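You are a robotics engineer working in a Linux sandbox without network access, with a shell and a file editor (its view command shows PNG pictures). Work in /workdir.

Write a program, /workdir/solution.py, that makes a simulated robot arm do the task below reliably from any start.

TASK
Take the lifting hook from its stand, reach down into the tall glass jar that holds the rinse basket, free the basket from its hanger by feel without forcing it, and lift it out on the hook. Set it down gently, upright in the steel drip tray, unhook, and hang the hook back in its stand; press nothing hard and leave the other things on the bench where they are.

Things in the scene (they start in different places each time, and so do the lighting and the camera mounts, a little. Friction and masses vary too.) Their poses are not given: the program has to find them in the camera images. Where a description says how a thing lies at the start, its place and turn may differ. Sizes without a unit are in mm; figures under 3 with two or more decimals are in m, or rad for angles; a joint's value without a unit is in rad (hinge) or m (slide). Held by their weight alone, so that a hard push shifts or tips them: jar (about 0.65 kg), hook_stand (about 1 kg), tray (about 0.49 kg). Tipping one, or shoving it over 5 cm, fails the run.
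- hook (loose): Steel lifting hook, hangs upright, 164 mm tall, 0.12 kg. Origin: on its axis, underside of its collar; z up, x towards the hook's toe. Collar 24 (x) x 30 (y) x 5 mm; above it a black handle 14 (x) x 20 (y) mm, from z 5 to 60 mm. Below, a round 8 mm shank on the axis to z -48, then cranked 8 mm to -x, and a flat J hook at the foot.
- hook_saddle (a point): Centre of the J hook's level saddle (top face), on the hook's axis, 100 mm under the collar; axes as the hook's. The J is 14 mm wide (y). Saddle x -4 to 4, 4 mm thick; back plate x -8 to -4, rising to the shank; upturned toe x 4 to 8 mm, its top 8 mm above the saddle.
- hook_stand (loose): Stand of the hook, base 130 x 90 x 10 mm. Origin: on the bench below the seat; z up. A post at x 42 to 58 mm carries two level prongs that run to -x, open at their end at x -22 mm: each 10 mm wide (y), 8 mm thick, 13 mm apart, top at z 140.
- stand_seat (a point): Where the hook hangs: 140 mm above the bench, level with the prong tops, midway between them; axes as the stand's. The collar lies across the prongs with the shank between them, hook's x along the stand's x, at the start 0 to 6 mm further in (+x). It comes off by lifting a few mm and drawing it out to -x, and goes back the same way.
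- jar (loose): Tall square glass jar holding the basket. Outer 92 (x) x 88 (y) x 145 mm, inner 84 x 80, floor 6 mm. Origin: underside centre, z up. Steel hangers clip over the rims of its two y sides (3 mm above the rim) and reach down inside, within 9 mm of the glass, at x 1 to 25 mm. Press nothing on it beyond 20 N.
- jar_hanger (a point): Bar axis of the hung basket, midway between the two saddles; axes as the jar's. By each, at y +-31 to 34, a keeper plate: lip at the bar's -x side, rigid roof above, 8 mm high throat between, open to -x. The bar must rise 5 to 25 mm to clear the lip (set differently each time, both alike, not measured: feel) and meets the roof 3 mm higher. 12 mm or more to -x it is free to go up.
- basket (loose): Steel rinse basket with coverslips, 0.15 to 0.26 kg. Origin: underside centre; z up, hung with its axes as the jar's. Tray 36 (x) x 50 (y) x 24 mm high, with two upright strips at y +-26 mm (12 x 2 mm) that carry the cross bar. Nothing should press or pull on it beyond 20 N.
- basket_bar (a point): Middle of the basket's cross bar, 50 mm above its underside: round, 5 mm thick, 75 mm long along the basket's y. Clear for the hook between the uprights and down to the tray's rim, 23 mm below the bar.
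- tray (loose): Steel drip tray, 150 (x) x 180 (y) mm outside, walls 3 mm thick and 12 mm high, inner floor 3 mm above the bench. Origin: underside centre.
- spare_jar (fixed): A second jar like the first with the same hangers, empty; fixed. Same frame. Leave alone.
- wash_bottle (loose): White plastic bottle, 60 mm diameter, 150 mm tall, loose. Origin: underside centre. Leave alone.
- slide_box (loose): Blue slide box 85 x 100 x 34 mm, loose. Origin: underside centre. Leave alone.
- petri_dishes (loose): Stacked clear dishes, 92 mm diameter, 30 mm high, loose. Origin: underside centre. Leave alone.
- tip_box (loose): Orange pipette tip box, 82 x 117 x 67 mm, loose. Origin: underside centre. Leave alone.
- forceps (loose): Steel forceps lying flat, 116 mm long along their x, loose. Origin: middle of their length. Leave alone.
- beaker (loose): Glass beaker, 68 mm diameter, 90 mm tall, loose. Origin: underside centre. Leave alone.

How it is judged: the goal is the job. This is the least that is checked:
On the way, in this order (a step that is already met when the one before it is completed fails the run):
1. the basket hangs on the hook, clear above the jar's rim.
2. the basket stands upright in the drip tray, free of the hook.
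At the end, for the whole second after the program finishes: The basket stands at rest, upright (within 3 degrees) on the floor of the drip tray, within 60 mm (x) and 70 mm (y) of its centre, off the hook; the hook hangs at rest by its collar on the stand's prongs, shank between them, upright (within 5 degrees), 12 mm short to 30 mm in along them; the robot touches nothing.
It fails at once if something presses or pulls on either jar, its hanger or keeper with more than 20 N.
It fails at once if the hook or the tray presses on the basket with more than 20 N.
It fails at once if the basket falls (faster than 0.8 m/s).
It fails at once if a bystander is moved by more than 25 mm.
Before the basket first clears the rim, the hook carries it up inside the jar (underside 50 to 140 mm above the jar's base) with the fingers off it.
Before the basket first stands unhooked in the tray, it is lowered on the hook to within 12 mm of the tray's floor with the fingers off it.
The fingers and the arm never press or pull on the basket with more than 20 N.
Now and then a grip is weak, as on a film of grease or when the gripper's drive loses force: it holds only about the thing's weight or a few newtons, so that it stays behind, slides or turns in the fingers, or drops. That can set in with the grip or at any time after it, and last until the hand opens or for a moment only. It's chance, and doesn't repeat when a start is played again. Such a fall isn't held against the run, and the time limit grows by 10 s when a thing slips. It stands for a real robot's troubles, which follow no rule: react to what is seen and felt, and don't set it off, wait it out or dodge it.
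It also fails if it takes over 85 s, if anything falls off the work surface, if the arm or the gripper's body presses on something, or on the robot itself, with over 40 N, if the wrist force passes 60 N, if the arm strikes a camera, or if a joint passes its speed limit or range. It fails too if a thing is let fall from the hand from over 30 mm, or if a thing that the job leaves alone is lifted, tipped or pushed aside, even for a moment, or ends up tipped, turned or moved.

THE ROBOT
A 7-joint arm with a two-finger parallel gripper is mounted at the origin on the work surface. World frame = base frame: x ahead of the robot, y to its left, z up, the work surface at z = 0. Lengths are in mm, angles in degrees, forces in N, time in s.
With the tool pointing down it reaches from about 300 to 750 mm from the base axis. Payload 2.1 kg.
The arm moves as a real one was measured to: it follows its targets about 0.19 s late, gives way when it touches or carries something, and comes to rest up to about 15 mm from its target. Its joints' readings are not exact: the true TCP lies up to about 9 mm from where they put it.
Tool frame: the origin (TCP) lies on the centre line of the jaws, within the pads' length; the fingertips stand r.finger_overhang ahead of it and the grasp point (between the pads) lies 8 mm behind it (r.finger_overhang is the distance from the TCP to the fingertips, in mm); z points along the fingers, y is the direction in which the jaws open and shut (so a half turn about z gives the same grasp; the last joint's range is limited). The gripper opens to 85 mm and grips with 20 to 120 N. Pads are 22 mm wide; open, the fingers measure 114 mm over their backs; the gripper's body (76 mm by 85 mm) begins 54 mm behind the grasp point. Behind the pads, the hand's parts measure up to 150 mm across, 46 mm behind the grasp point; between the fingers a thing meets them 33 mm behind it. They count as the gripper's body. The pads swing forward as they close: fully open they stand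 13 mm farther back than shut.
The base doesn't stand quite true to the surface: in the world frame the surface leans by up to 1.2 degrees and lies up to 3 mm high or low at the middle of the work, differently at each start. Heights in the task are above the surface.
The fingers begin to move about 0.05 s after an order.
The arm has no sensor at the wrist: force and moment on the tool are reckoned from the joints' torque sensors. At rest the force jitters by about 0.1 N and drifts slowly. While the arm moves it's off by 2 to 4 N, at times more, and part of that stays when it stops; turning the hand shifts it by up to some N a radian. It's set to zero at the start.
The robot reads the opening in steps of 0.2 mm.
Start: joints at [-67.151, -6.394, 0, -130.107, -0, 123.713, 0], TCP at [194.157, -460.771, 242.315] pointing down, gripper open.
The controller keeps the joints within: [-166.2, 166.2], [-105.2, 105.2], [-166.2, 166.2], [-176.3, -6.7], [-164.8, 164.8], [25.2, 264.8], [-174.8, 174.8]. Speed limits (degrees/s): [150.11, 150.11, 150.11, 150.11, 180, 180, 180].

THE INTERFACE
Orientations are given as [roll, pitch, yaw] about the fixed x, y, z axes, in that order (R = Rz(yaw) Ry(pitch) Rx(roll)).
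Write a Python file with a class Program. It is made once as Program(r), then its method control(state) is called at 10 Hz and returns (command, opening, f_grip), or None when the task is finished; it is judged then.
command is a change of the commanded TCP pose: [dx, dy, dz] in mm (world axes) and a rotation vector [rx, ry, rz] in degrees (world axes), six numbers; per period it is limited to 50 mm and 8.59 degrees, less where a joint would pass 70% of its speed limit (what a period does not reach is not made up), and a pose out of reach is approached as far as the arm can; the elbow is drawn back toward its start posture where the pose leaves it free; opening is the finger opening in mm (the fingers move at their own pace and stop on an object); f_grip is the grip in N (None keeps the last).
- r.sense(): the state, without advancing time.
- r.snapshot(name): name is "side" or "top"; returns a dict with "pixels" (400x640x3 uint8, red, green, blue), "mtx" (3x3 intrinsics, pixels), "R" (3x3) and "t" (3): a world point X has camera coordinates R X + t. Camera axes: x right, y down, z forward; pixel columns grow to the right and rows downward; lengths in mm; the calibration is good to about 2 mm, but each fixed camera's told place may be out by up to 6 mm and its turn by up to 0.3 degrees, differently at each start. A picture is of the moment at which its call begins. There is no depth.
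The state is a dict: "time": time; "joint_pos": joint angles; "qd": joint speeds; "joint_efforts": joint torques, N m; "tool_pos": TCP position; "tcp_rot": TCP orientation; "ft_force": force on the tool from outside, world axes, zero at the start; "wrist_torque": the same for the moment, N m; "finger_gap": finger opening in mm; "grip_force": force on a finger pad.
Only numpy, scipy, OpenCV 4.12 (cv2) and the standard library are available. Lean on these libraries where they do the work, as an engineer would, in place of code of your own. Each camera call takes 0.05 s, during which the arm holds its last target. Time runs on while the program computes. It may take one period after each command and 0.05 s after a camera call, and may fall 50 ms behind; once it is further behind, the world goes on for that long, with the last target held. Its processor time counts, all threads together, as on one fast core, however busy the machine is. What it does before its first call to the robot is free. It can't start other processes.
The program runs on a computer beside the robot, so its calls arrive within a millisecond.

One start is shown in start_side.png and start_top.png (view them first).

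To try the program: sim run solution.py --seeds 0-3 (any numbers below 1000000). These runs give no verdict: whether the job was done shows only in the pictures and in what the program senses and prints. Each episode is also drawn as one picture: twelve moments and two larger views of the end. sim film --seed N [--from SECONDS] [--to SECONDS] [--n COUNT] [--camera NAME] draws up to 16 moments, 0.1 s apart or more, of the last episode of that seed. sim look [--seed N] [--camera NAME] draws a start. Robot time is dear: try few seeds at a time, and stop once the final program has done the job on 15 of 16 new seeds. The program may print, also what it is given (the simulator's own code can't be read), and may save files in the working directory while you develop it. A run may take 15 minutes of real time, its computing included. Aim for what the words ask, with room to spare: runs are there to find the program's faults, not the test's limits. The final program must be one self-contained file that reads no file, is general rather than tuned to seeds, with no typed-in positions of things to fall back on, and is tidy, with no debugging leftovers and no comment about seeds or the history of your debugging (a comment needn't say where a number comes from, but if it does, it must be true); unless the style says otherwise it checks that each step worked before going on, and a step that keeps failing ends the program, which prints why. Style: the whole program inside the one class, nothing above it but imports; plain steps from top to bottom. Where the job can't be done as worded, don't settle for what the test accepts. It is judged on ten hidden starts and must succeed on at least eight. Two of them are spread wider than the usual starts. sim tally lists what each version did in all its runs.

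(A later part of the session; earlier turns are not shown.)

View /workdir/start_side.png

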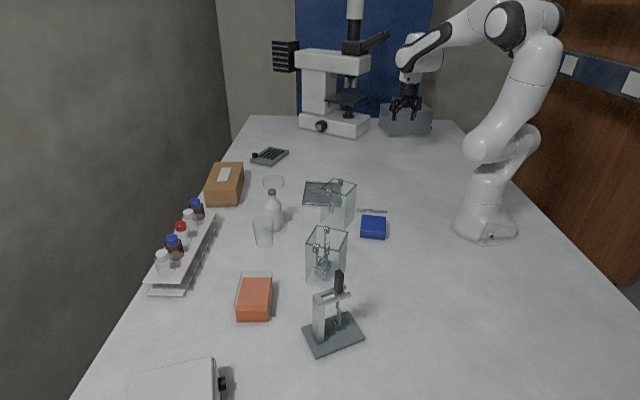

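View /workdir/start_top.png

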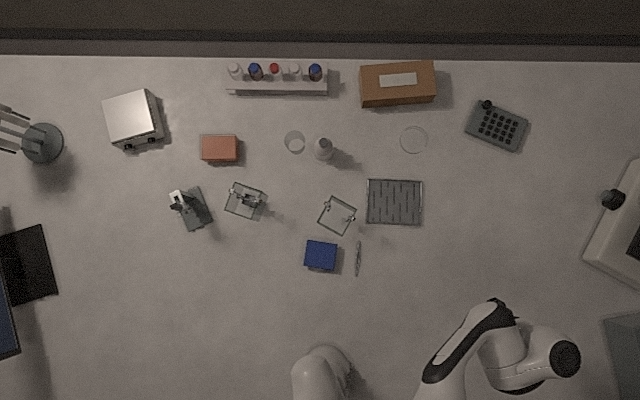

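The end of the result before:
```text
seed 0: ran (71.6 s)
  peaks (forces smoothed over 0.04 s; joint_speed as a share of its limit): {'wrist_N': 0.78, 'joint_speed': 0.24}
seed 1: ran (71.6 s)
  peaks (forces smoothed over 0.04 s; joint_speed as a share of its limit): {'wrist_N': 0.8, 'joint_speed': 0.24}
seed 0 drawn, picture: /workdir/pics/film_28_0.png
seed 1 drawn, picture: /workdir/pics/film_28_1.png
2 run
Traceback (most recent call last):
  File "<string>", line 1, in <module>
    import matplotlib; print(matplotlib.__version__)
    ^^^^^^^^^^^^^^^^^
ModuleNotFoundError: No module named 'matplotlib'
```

```bash
cd /workdir; cat > plot.py <<'E'
import cv2,numpy as np
COL=[(0,0,220),(0,160,0),(220,0,0),(0,160,200),(200,0,200),(150,150,0),(0,0,0)]
def plot(t,panels,fn,W=1800,H=230):
    out=[]
    for name,Y in panels:
        Y=np.array(Y,float).reshape(len(t),-1); im=np.full((H,W,3),255,np.uint8)
        lo,hi=np.nanmin(Y),np.nanmax(Y); hi+=1e-9
        X=lambda x:60+(x-t[0])/(t[-1]-t[0])*(W-70); V=lambda y:H-15-(y-lo)/(hi-lo)*(H-30)
        st=10**np.floor(np.log10((hi-lo)/3)); st*= 1 if (hi-lo)/st<9 else 2 if (hi-lo)/st<18 else 5
        for y in np.arange(np.ceil(lo/st)*st,hi,st):
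            cv2.line(im,(60,int(V(y))),(W,int(V(y))),(220,)*3); cv2.putText(im,'%.4g'%round(y,6),(2,int(V(y))+4),0,.4,(0,0,0))
        for x in np.arange(np.ceil(t[0]),t[-1],2 if t[-1]-t[0]>30 else 1):
            cv2.line(im,(int(X(x)),0),(int(X(x)),H),(230,)*3); cv2.putText(im,'%d'%x,(int(X(x)),H-2),0,.4,(0,0,0))
        for k in range(Y.shape[1]):
            cv2.polylines(im,[(np.c_[X(np.array(t)),V(Y[:,k])]*16).astype(np.int32)],False,COL[k],1,cv2.LINE_AA,4)
        cv2.putText(im,name,(70,14),0,.5,(0,0,0)); out.append(im)
    cv2.imwrite(fn,np.vstack(out))
E
cat > p1.py <<'E'
import pickle,glob,numpy as np,cv2
from plot import plot
for i,f in enumerate(sorted(glob.glob('data/d_*'))):
    log,pics=pickle.load(open(f,'rb'))
    t=np.array([s['time'] for s,c in log]); g=lambda k:np.array([s[k] for s,c in log]); c=np.array([c for s,c in log])
    m=t>9
    rot=g('tcp_rot'); rot=(rot-[180,0,-90]+180)%360-180
    plot(t[m],[('pos',(g('tool_pos')-[520,0,330])[m].clip(-40,20)),('err',(g('tool_pos')-c)[m].clip(-12,12)),('rot',rot[m]),('F',g('ft_force')[m]),('M',g('wrist_torque')[m]),('qd',g('qd')[m].clip(-3,3))],f'p{i}.png')
    print(g('ft_force')[:100:5].round(1))
    if i==0:
        cv2.imwrite('pp.png',cv2.resize(np.vstack([np.hstack([p[1]['pixels'],p[2]['pixels']]) for p in pics[1:]])[...,::-1],None,fx=1.5,fy=1.5,interpolation=cv2.INTER_CUBIC))
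E
python3 p1.py
```

View /workdir/p0.png

View /workdir/p1.png

View /workdir/pp.png

```text
[[ 0.   0.   0. ]
 [-1.  -1.1 -1.3]
 [-0.3 -0.4 -1. ]
 [ 0.5  0.6 -1.5]
 [ 0.1 -0.5 -1.2]
 [ 1.4 -0.4 -1. ]
 [ 1.5 -1.5 -0.6]
 [ 1.  -2.1 -1.5]
 [ 1.2 -1.3 -0.5]
 [ 1.  -0.6 -0.2]
 [ 0.4 -0.5 -0.4]
 [ 0.7 -0.8 -0.7]
 [ 1.  -0.5 -1. ]
 [ 1.1 -0.6 -0.9]
 [ 1.4  2.1 -0.8]
 [ 1.5  0.8 -1.3]
 [ 0.9 -0.1  0.1]
 [ 0.9 -0.2 -0.1]
 [ 0.9  0.1 -0.3]
 [ 1.  -0.3 -0.5]]
[[ 0.   0.   0. ]
 [-0.1 -0.6 -1.3]
 [ 0.  -0.6 -0.9]
 [-0.2 -0.2 -0.5]
 [-0.6  0.3 -0.6]
 [-0.8  0.5 -0.8]
 [-1.6 -0.8 -0.3]
 [ 0.1 -1.3 -0.5]
 [-0.3 -0.  -0.5]
 [-1.1 -0.6  0.8]
 [-0.1  0.8  0.5]
 [-1.5  0.2  0.5]
 [-1.6 -0.1  0.6]
 [-1.8  0.1  0.5]
 [-1.2  0.5  0.1]
 [-0.4  0.9  0.3]
 [-1.   1.  -0.3]
 [-0.9 -0.4 -0. ]
 [-1.2  0.6  0.5]
 [-1.   0.8  0.7]]
```

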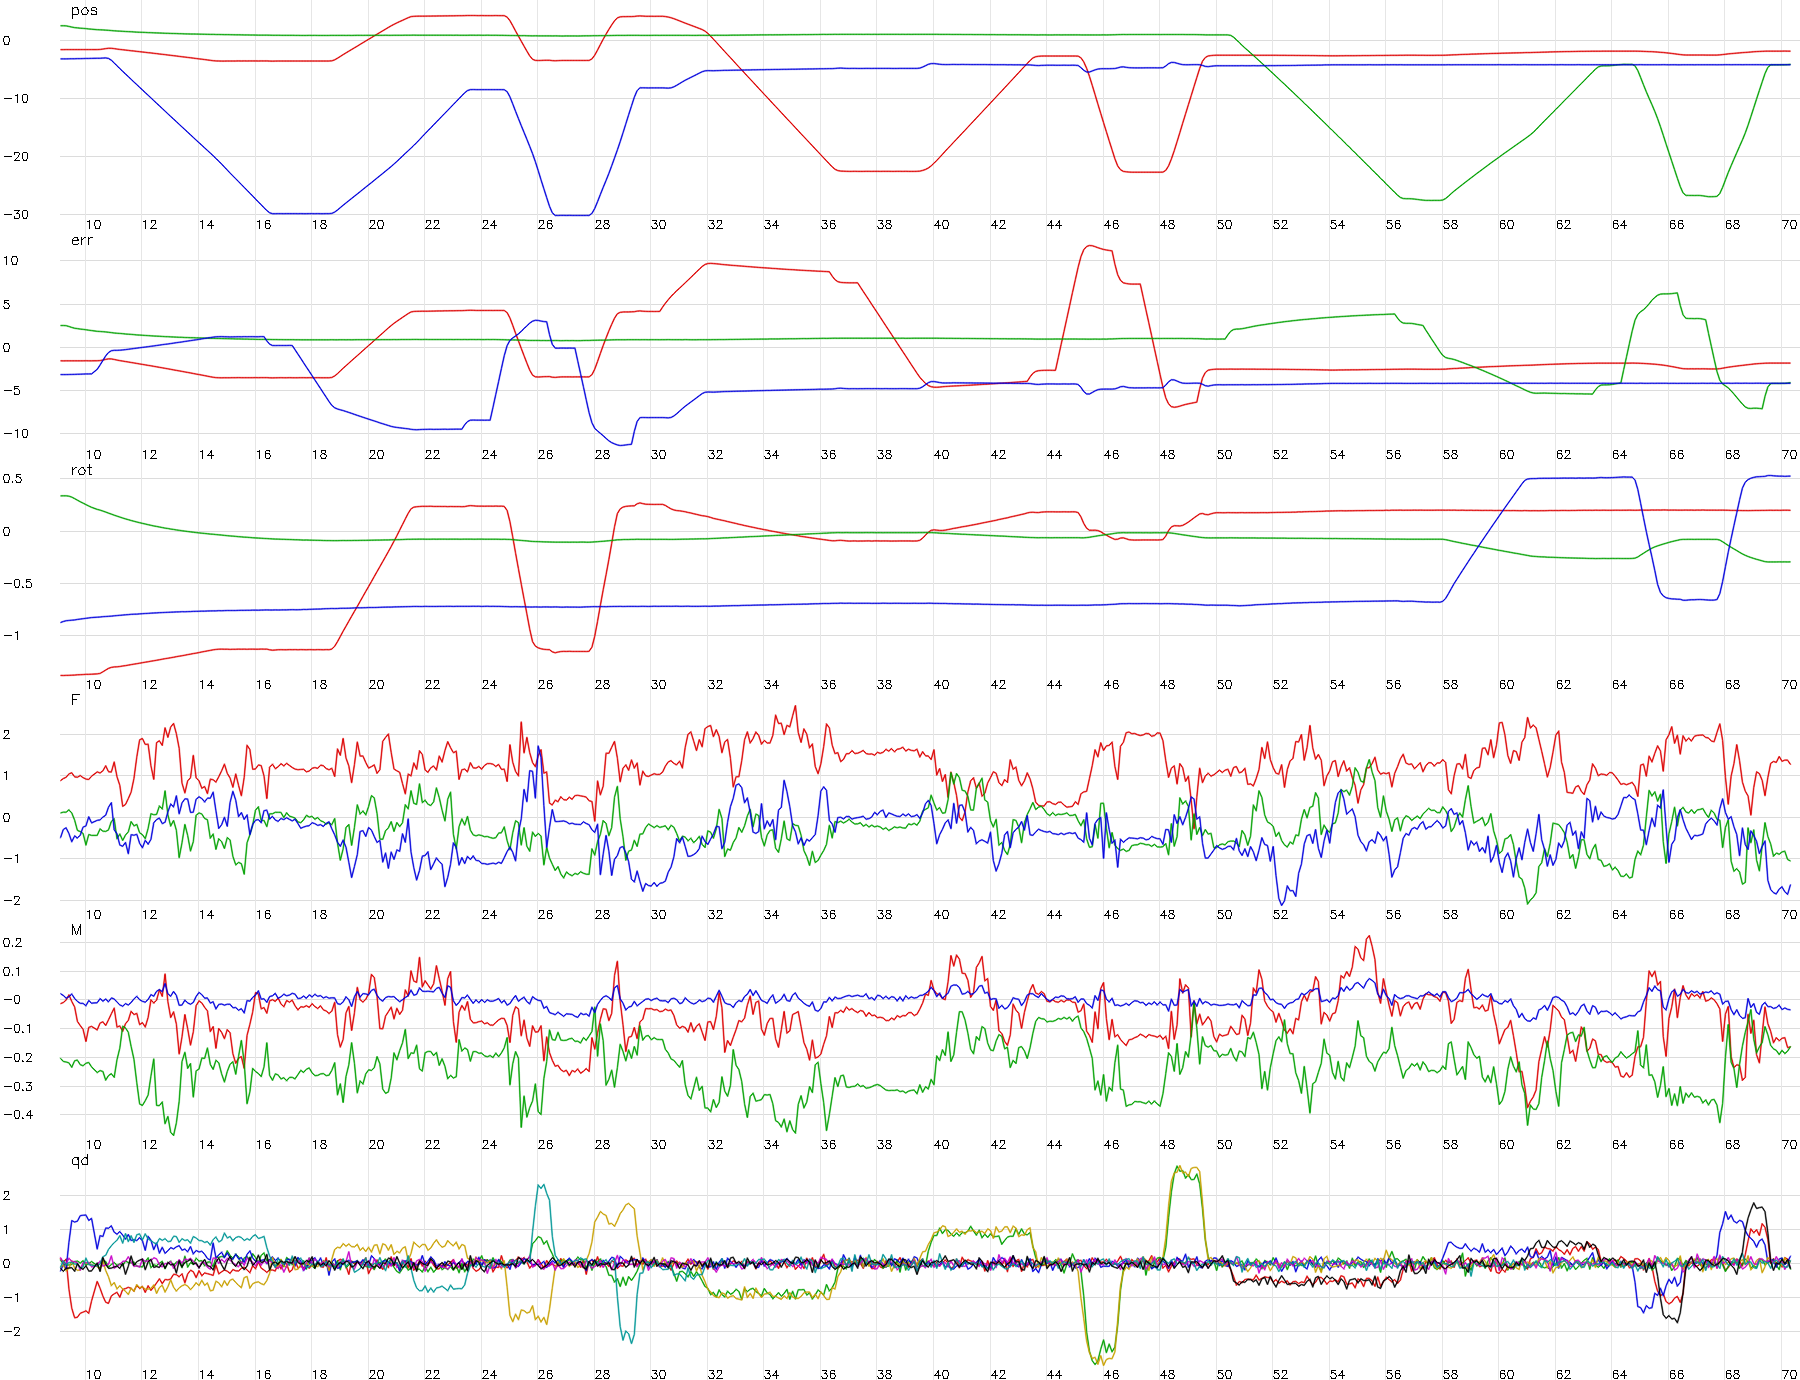

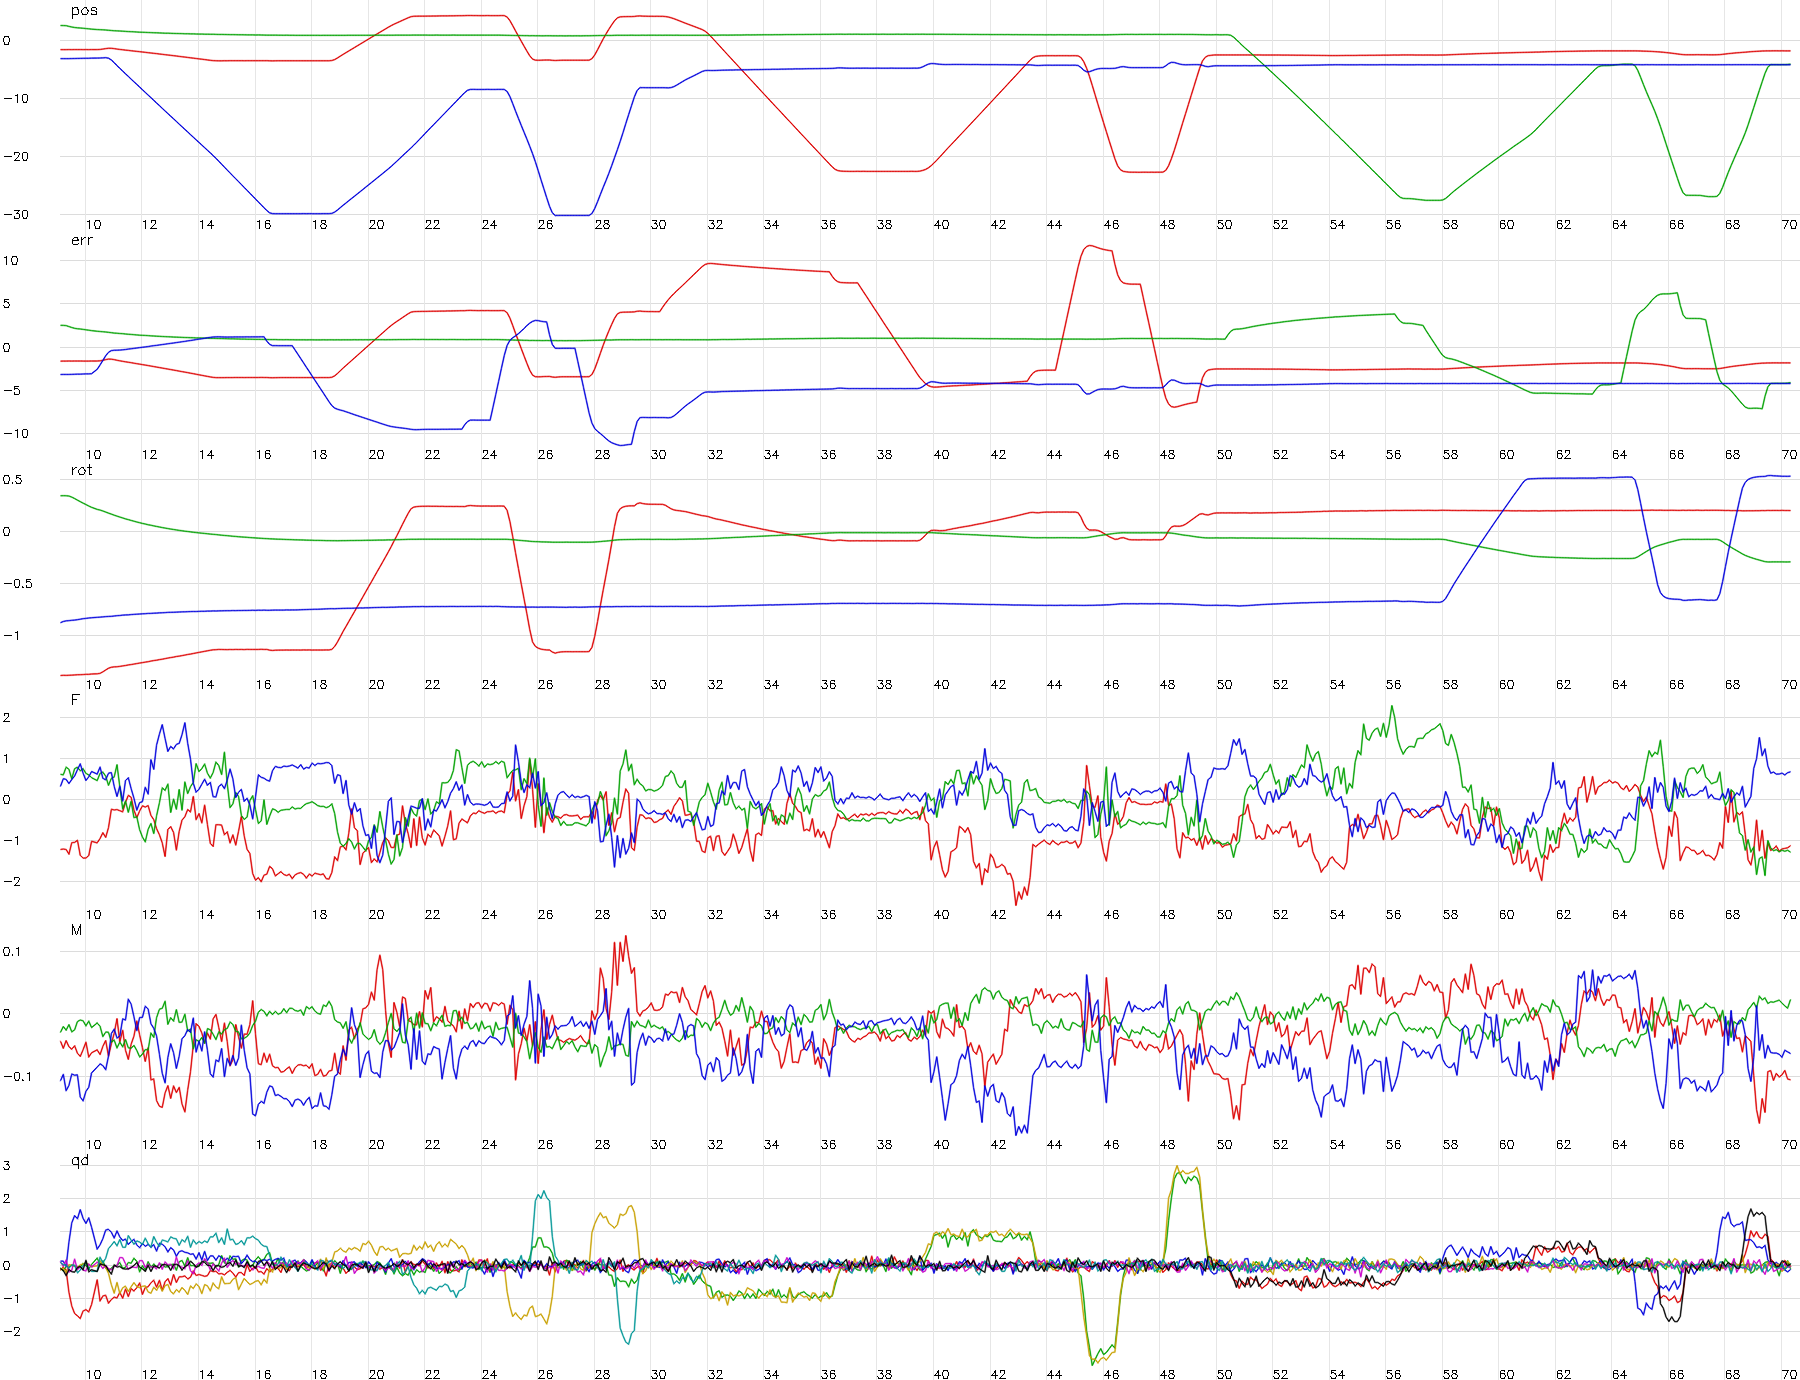

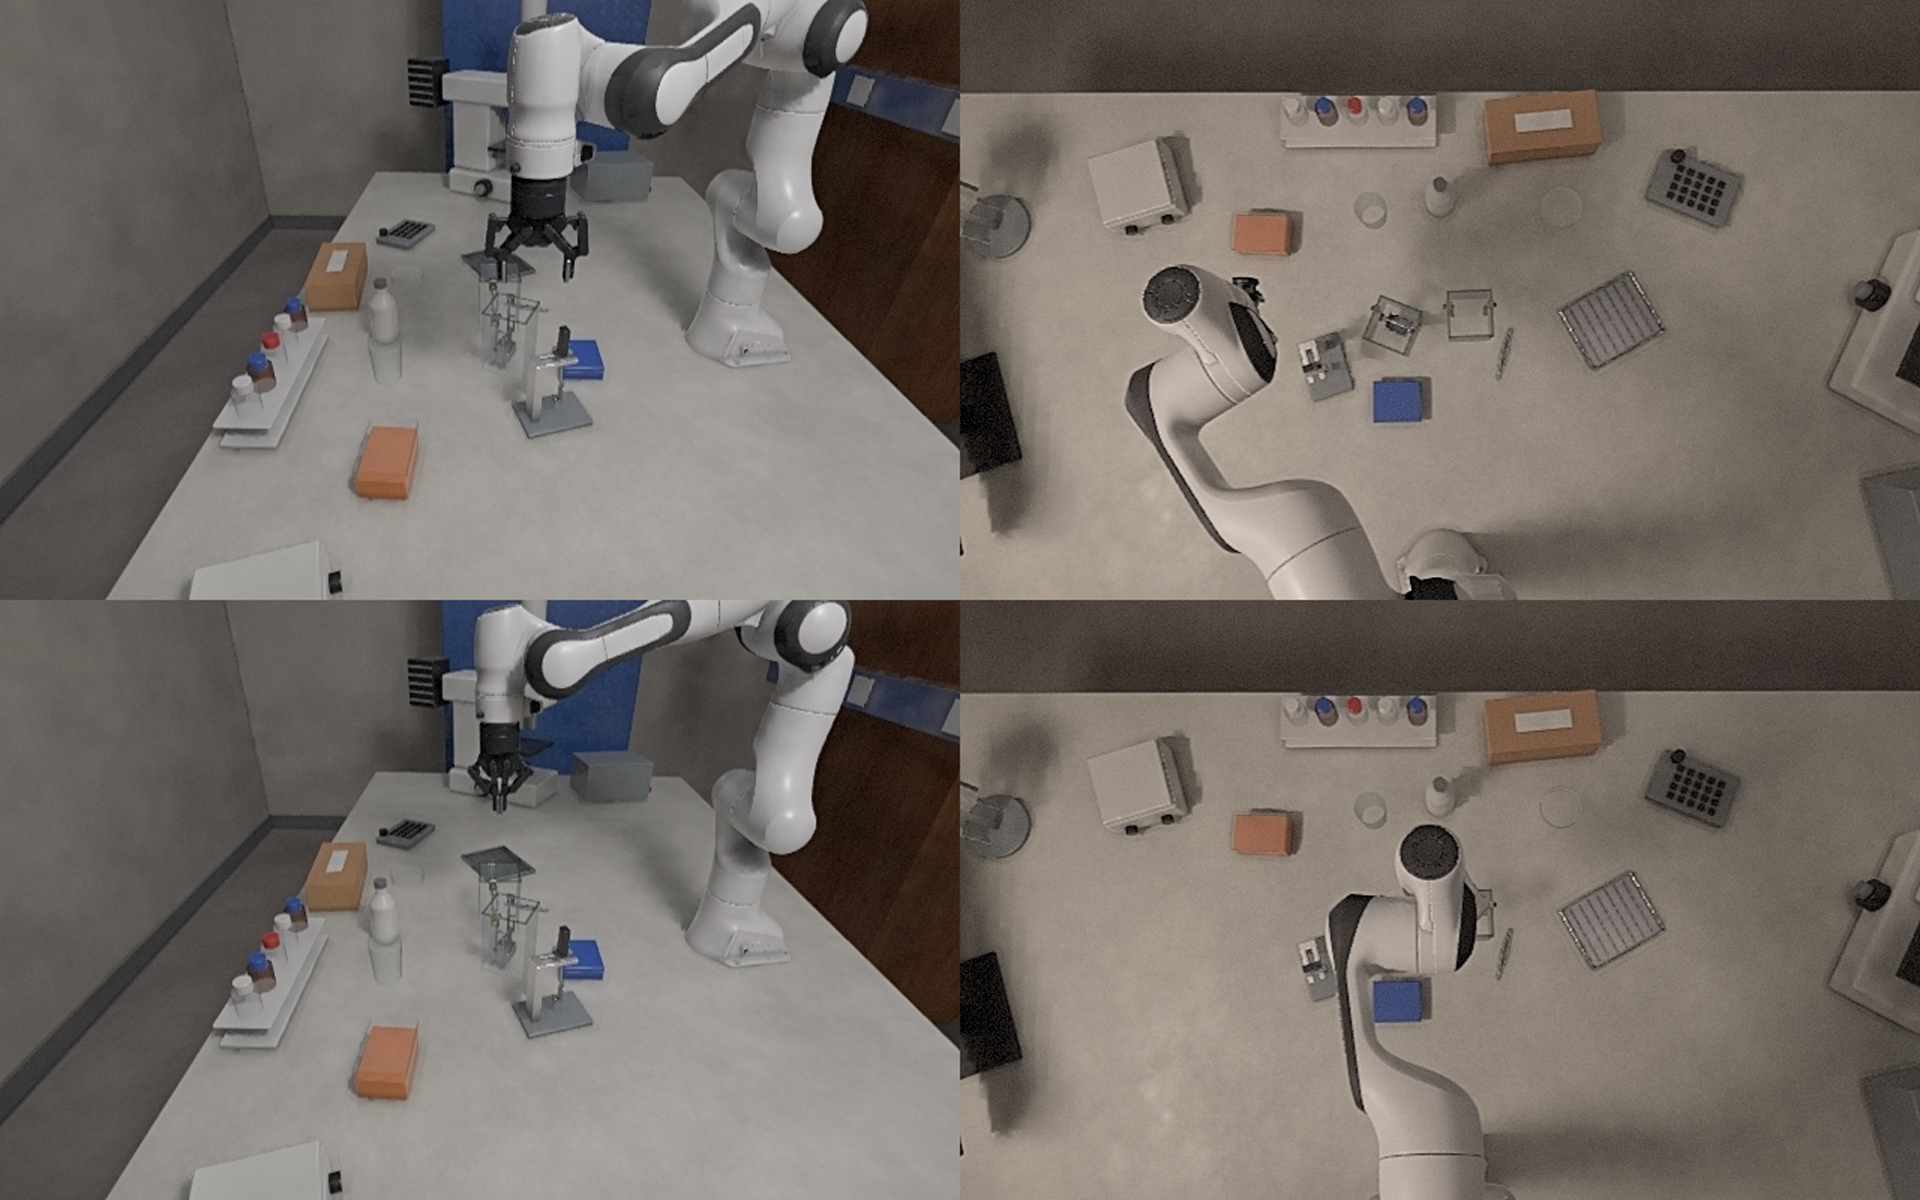

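```bash
cd /workdir; cat > kin.py <<'E'
import numpy as np
from scipy.spatial.transform import Rotation as Ro
A=[0,0,0,82.5,-82.5,0,88];D=[333,0,316,0,384,0,0];AL=np.radians([0,-90,90,90,-90,90,90])
def fk(q,L=107+0,yaw=0):
    T=np.eye(4);o=[];z=[]
    for a,d,al,t in zip(A,D,AL,q):
        c,s,ca,sa=np.cos(t),np.sin(t),np.cos(al),np.sin(al)
        T=T@np.array([[c,-s,0,a],[s*ca,c*ca,-sa,-sa*d],[s*sa,c*sa,ca,ca*d],[0,0,0,1]]);o.append(T[:3,3]);z.append(T[:3,2])
    p=T[:3,3]+L*T[:3,2];o=np.array(o);z=np.array(z)
    return p,T[:3,:3],np.vstack([np.cross(z,p-o).T/1000,z.T])
E
cat > p2.py <<'E'
import pickle,glob,numpy as np
from kin import *
from plot import plot
L=[pickle.load(open(f,'rb'))[0] for f in sorted(glob.glob('data/d_*'))]
for log in L:
  for s,c in log[::150]:
    p,R,J=fk(np.radians(s['joint_pos'])); Rt=Ro.from_euler('xyz',s['tcp_rot'],degrees=True).as_matrix()
    print((R.T@(s['tool_pos']-p)).round(3),Ro.from_matrix(R.T@Rt).as_rotvec(degrees=True).round(3))
print(np.abs(np.array([s['joint_pos'] for s,c in L[0]])-np.array([s['joint_pos'] for s,c in L[1]])).max(0))
for log in L:
    F=np.array([s['ft_force'] for s,c in log])[100:];M=np.array([s['wrist_torque'] for s,c in log])[100:]
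    X=np.c_[F,np.ones(len(F))];B=np.linalg.lstsq(X,M,rcond=None)[0];print(B.round(3),(M-X@B).std(0),F.std(0))
log=L[0];t=np.array([s['time'] for s,c in log]);E=np.array([s['joint_efforts'] for s,c in log]);m=t>9
print(np.diff(t)[:20])
plot(t[m],[('e%d'%i,E[m,i]) for i in range(7)],'p0.png',H=180)
E
python3 p2.py
```

View /workdir/p0.png

```text
[  0.   -0.  162.4] [ 0. -0.  0.]
[ -0.   -0.  162.4] [-0. -0. -0.]
[ -0.    0.  162.4] [ 0. -0.  0.]
[ -0.   -0.  162.4] [-0. -0.  0.]
[ -0.   -0.  162.4] [ 0. -0.  0.]
[  0.   -0.  162.4] [0. 0. 0.]
[ -0.   -0.  162.4] [-0. -0. -0.]
[ -0.    0.  162.4] [-0. -0.  0.]
[ -0.    0.  162.4] [-0. -0. -0.]
[ -0.    0.  162.4] [-0. -0. -0.]
[0.00616897 0.00806283 0.00483449 0.00614546 0.00148484 0.00139304
 0.00180303]
[[ 0.    -0.168  0.012]
 [ 0.17   0.003  0.045]
 [-0.013 -0.053  0.001]
 [-0.016 -0.041  0.   ]] [0.00755923 0.01432877 0.00557852] [0.49632481 0.5354341  0.56284777]
[[ 0.001 -0.026  0.079]
 [ 0.025  0.002 -0.024]
 [-0.079  0.016  0.   ]
 [-0.017 -0.035  0.001]] [0.00615335 0.01243312 0.00556651] [0.5897784  0.74269618 0.56963626]
[0.2 0.1 0.1 0.1 0.1 0.1 0.1 0.1 0.1 0.1 0.1 0.1 0.1 0.1 0.1 0.1 0.1 0.1
 0.1 0.1]
```

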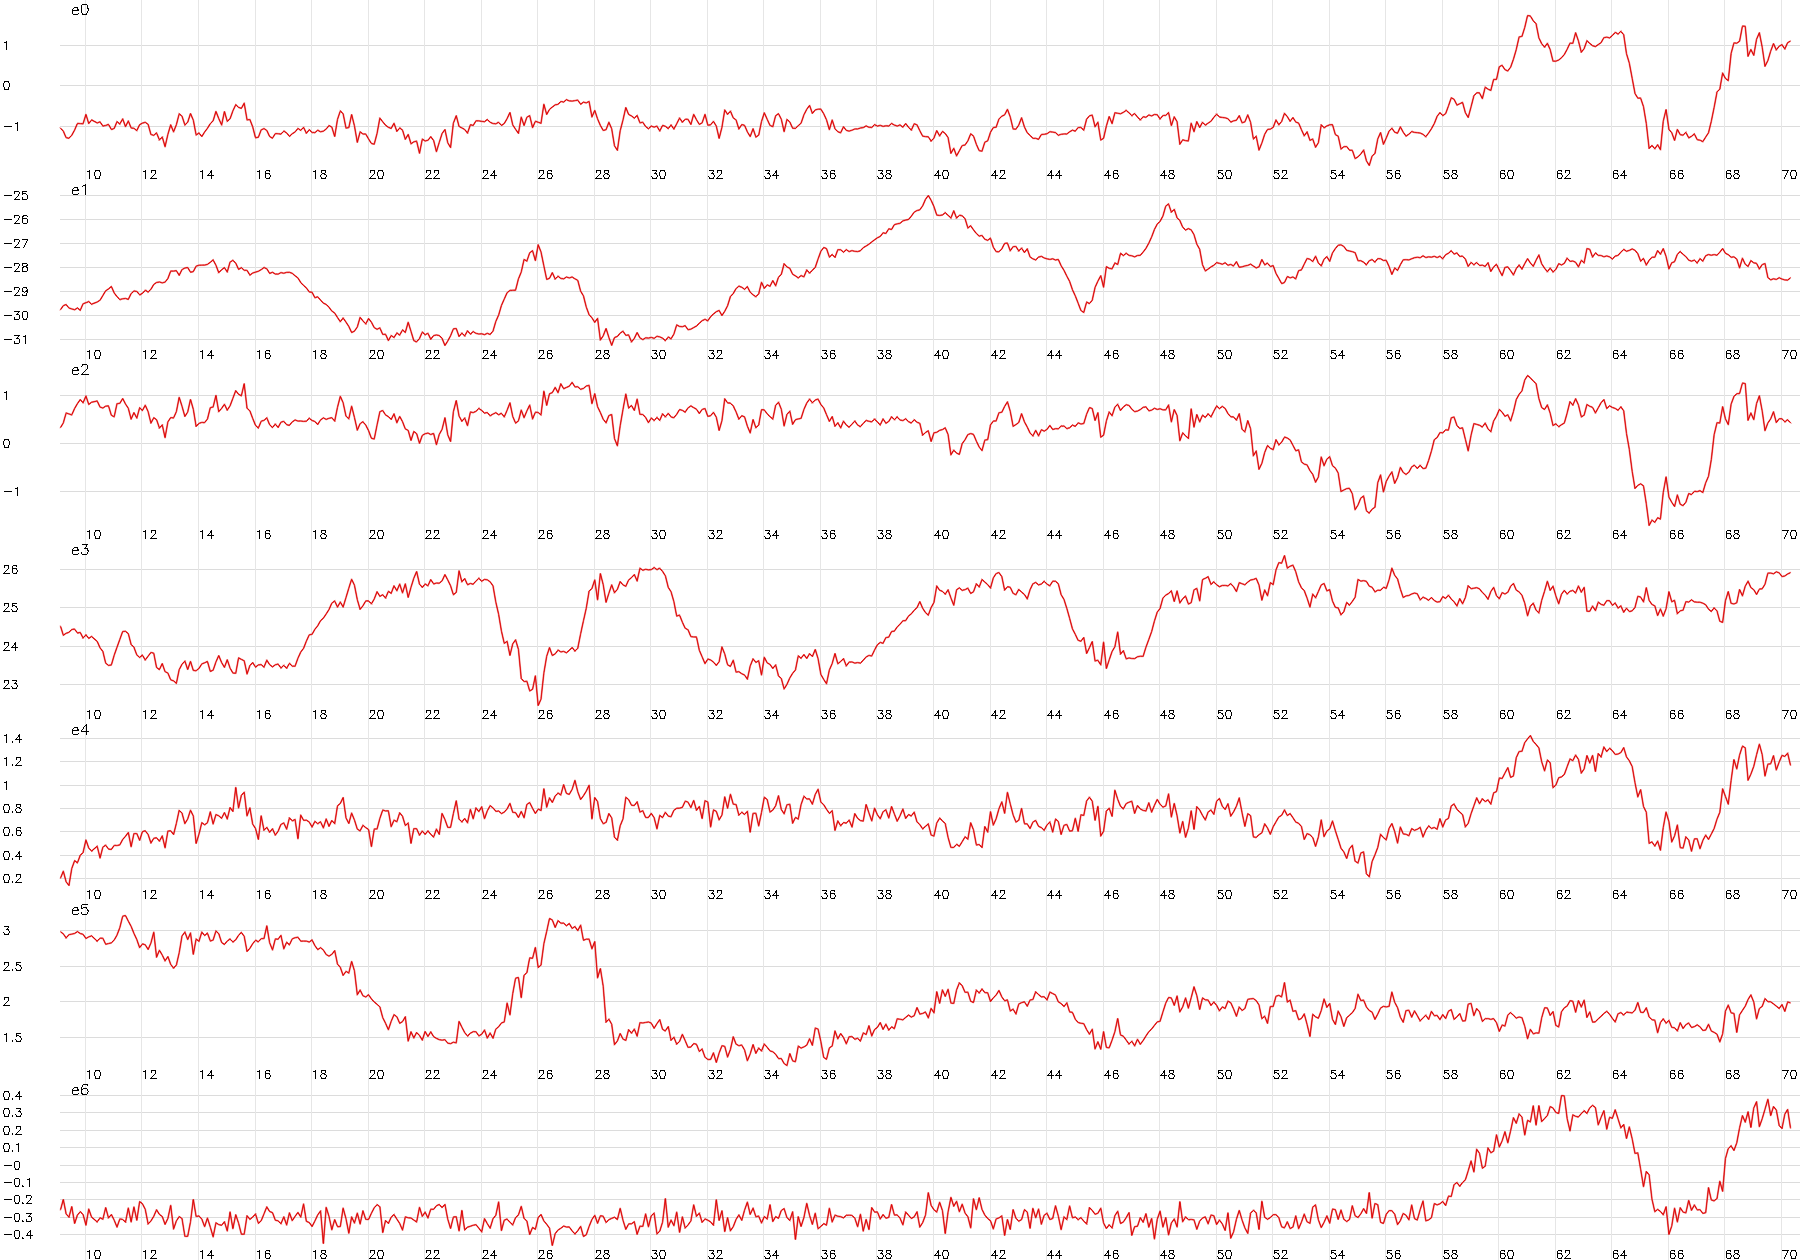

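```bash
cd /workdir; cat > dyn2.py <<'E'
import numpy as np, pickle, time
from scipy.spatial.transform import Rotation as Ro
class Program:
    def __init__(s,r):
        s.r=r; s.log=[]; st=r.sense(); s.c=st['tool_pos'].copy(); s.R=Ro.from_euler('xyz',st['tcp_rot'],degrees=True); s.g=s.run(); s.op=85; s.pics=[]
    def go(s,p,R,T,smooth=True):
        n=int(T*10); p0=s.c.copy(); rv=(R*s.R.inv()).as_rotvec(degrees=True); a0=0
        for i in range(1,n+1):
            a=i/n
            if smooth: a=a*a*(3-2*a)
            d=(np.array(p)-p0)*(a-a0); s.c=s.c+d; s.R=Ro.from_rotvec(rv*(a-a0),degrees=True)*s.R
            yield np.r_[d,rv*(a-a0)]; a0=a
    def run(s):
        rng=np.random.default_rng(0)
        yield from s.go([480,-200,380],Ro.from_euler('xyz',[180,0,-90],degrees=True),2.5)
        for c,yaw in (([430,-250,290],-90),([620,-50,290],-110),([420,50,290],-70),([470,300,290],-60)):
            R=Ro.from_euler('xyz',[180,0,yaw],degrees=True)
            yield from s.go(c,R,2.5)
            for k in range(14):
                yield from s.go(np.array(c)+rng.uniform(-20,20,3),Ro.from_rotvec(rng.uniform(-2.5,2.5,3),degrees=True)*R,rng.choice([.1,.5,1,1.5]),False)
                yield from s.go(s.c,s.R,.3)
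        pickle.dump((s.log,s.pics),open('data/e_%d.pkl'%(time.time()*1000),'wb'))
    def control(s,st):
        c=next(s.g,None)
        s.log.append((st,s.c.copy(),s.R.as_matrix()))
        return None if c is None else (c,s.op,60)
E
sim run dyn2.py --seeds 2
cat > id.py <<'E'
import pickle,glob,numpy as np
from kin import *
from plot import plot
from scipy.optimize import least_squares
log=pickle.load(open(sorted(glob.glob('data/e_*'))[-1],'rb'))[0]
q=np.radians([s['joint_pos'] for s,c,R in log]); t=np.array([s['time'] for s,c,R in log])
q0=np.radians([-67.151,-6.394,0,-130.107,0,123.713,0])
L=269.4
p0,R0,_=fk(q0,L); pm,Rm,_=fk(q[0],L); print(p0,pm)
off=p0-pm; dR=R0@Rm.T
def emu(al,useoff):
    qc=q0.copy();out=[]
    for s,c,R in log:
        p,Rc,J=fk(qc,L); Ji=np.linalg.pinv(J); qc=qc+al*(np.eye(7)-Ji@J)@(q0-qc)
        for k in range(3):
            p,Rc,J=fk(qc,L); qc=qc+np.linalg.pinv(J)@np.r_[(c+off*useoff-p)/1000,Ro.from_matrix(R@(dR if useoff else np.eye(3))@Rc.T).as_rotvec()]
        out.append(qc)
    return np.array(out)
for al in (0.02,.04,.05,.06,.1,.2,1):
    qc=emu(al,1); print(al,np.degrees((qc-q)[:,2].std()))
qc=emu(.05,1)
plot(t,[('q%d'%i,np.degrees(qc-q)[:,i].clip(-3,3)) for i in range(7)]+[('q3',np.degrees(np.c_[q[:,2],qc[:,2]]))],'p0.png',H=170)
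E
python3 id.py
```

View /workdir/p0.png

```text
seed 2: ran (74.9 s)
  peaks (forces smoothed over 0.04 s; joint_speed as a share of its limit): {'wrist_N': 2.13, 'joint_speed': 0.25}
seed 2 drawn, picture: /workdir/pics/film_29_2.png
1 run
[ 194.15494062 -460.77288094  242.3150379 ] [ 194.05576205 -460.51593302  241.08629703]
0.02 13.767265069460146
0.04 13.43505065444609
0.05 13.358315361685259
0.06 13.314542534486192
0.1 13.255414921305366
0.2 13.249326075287183
1 13.264390701899819
```

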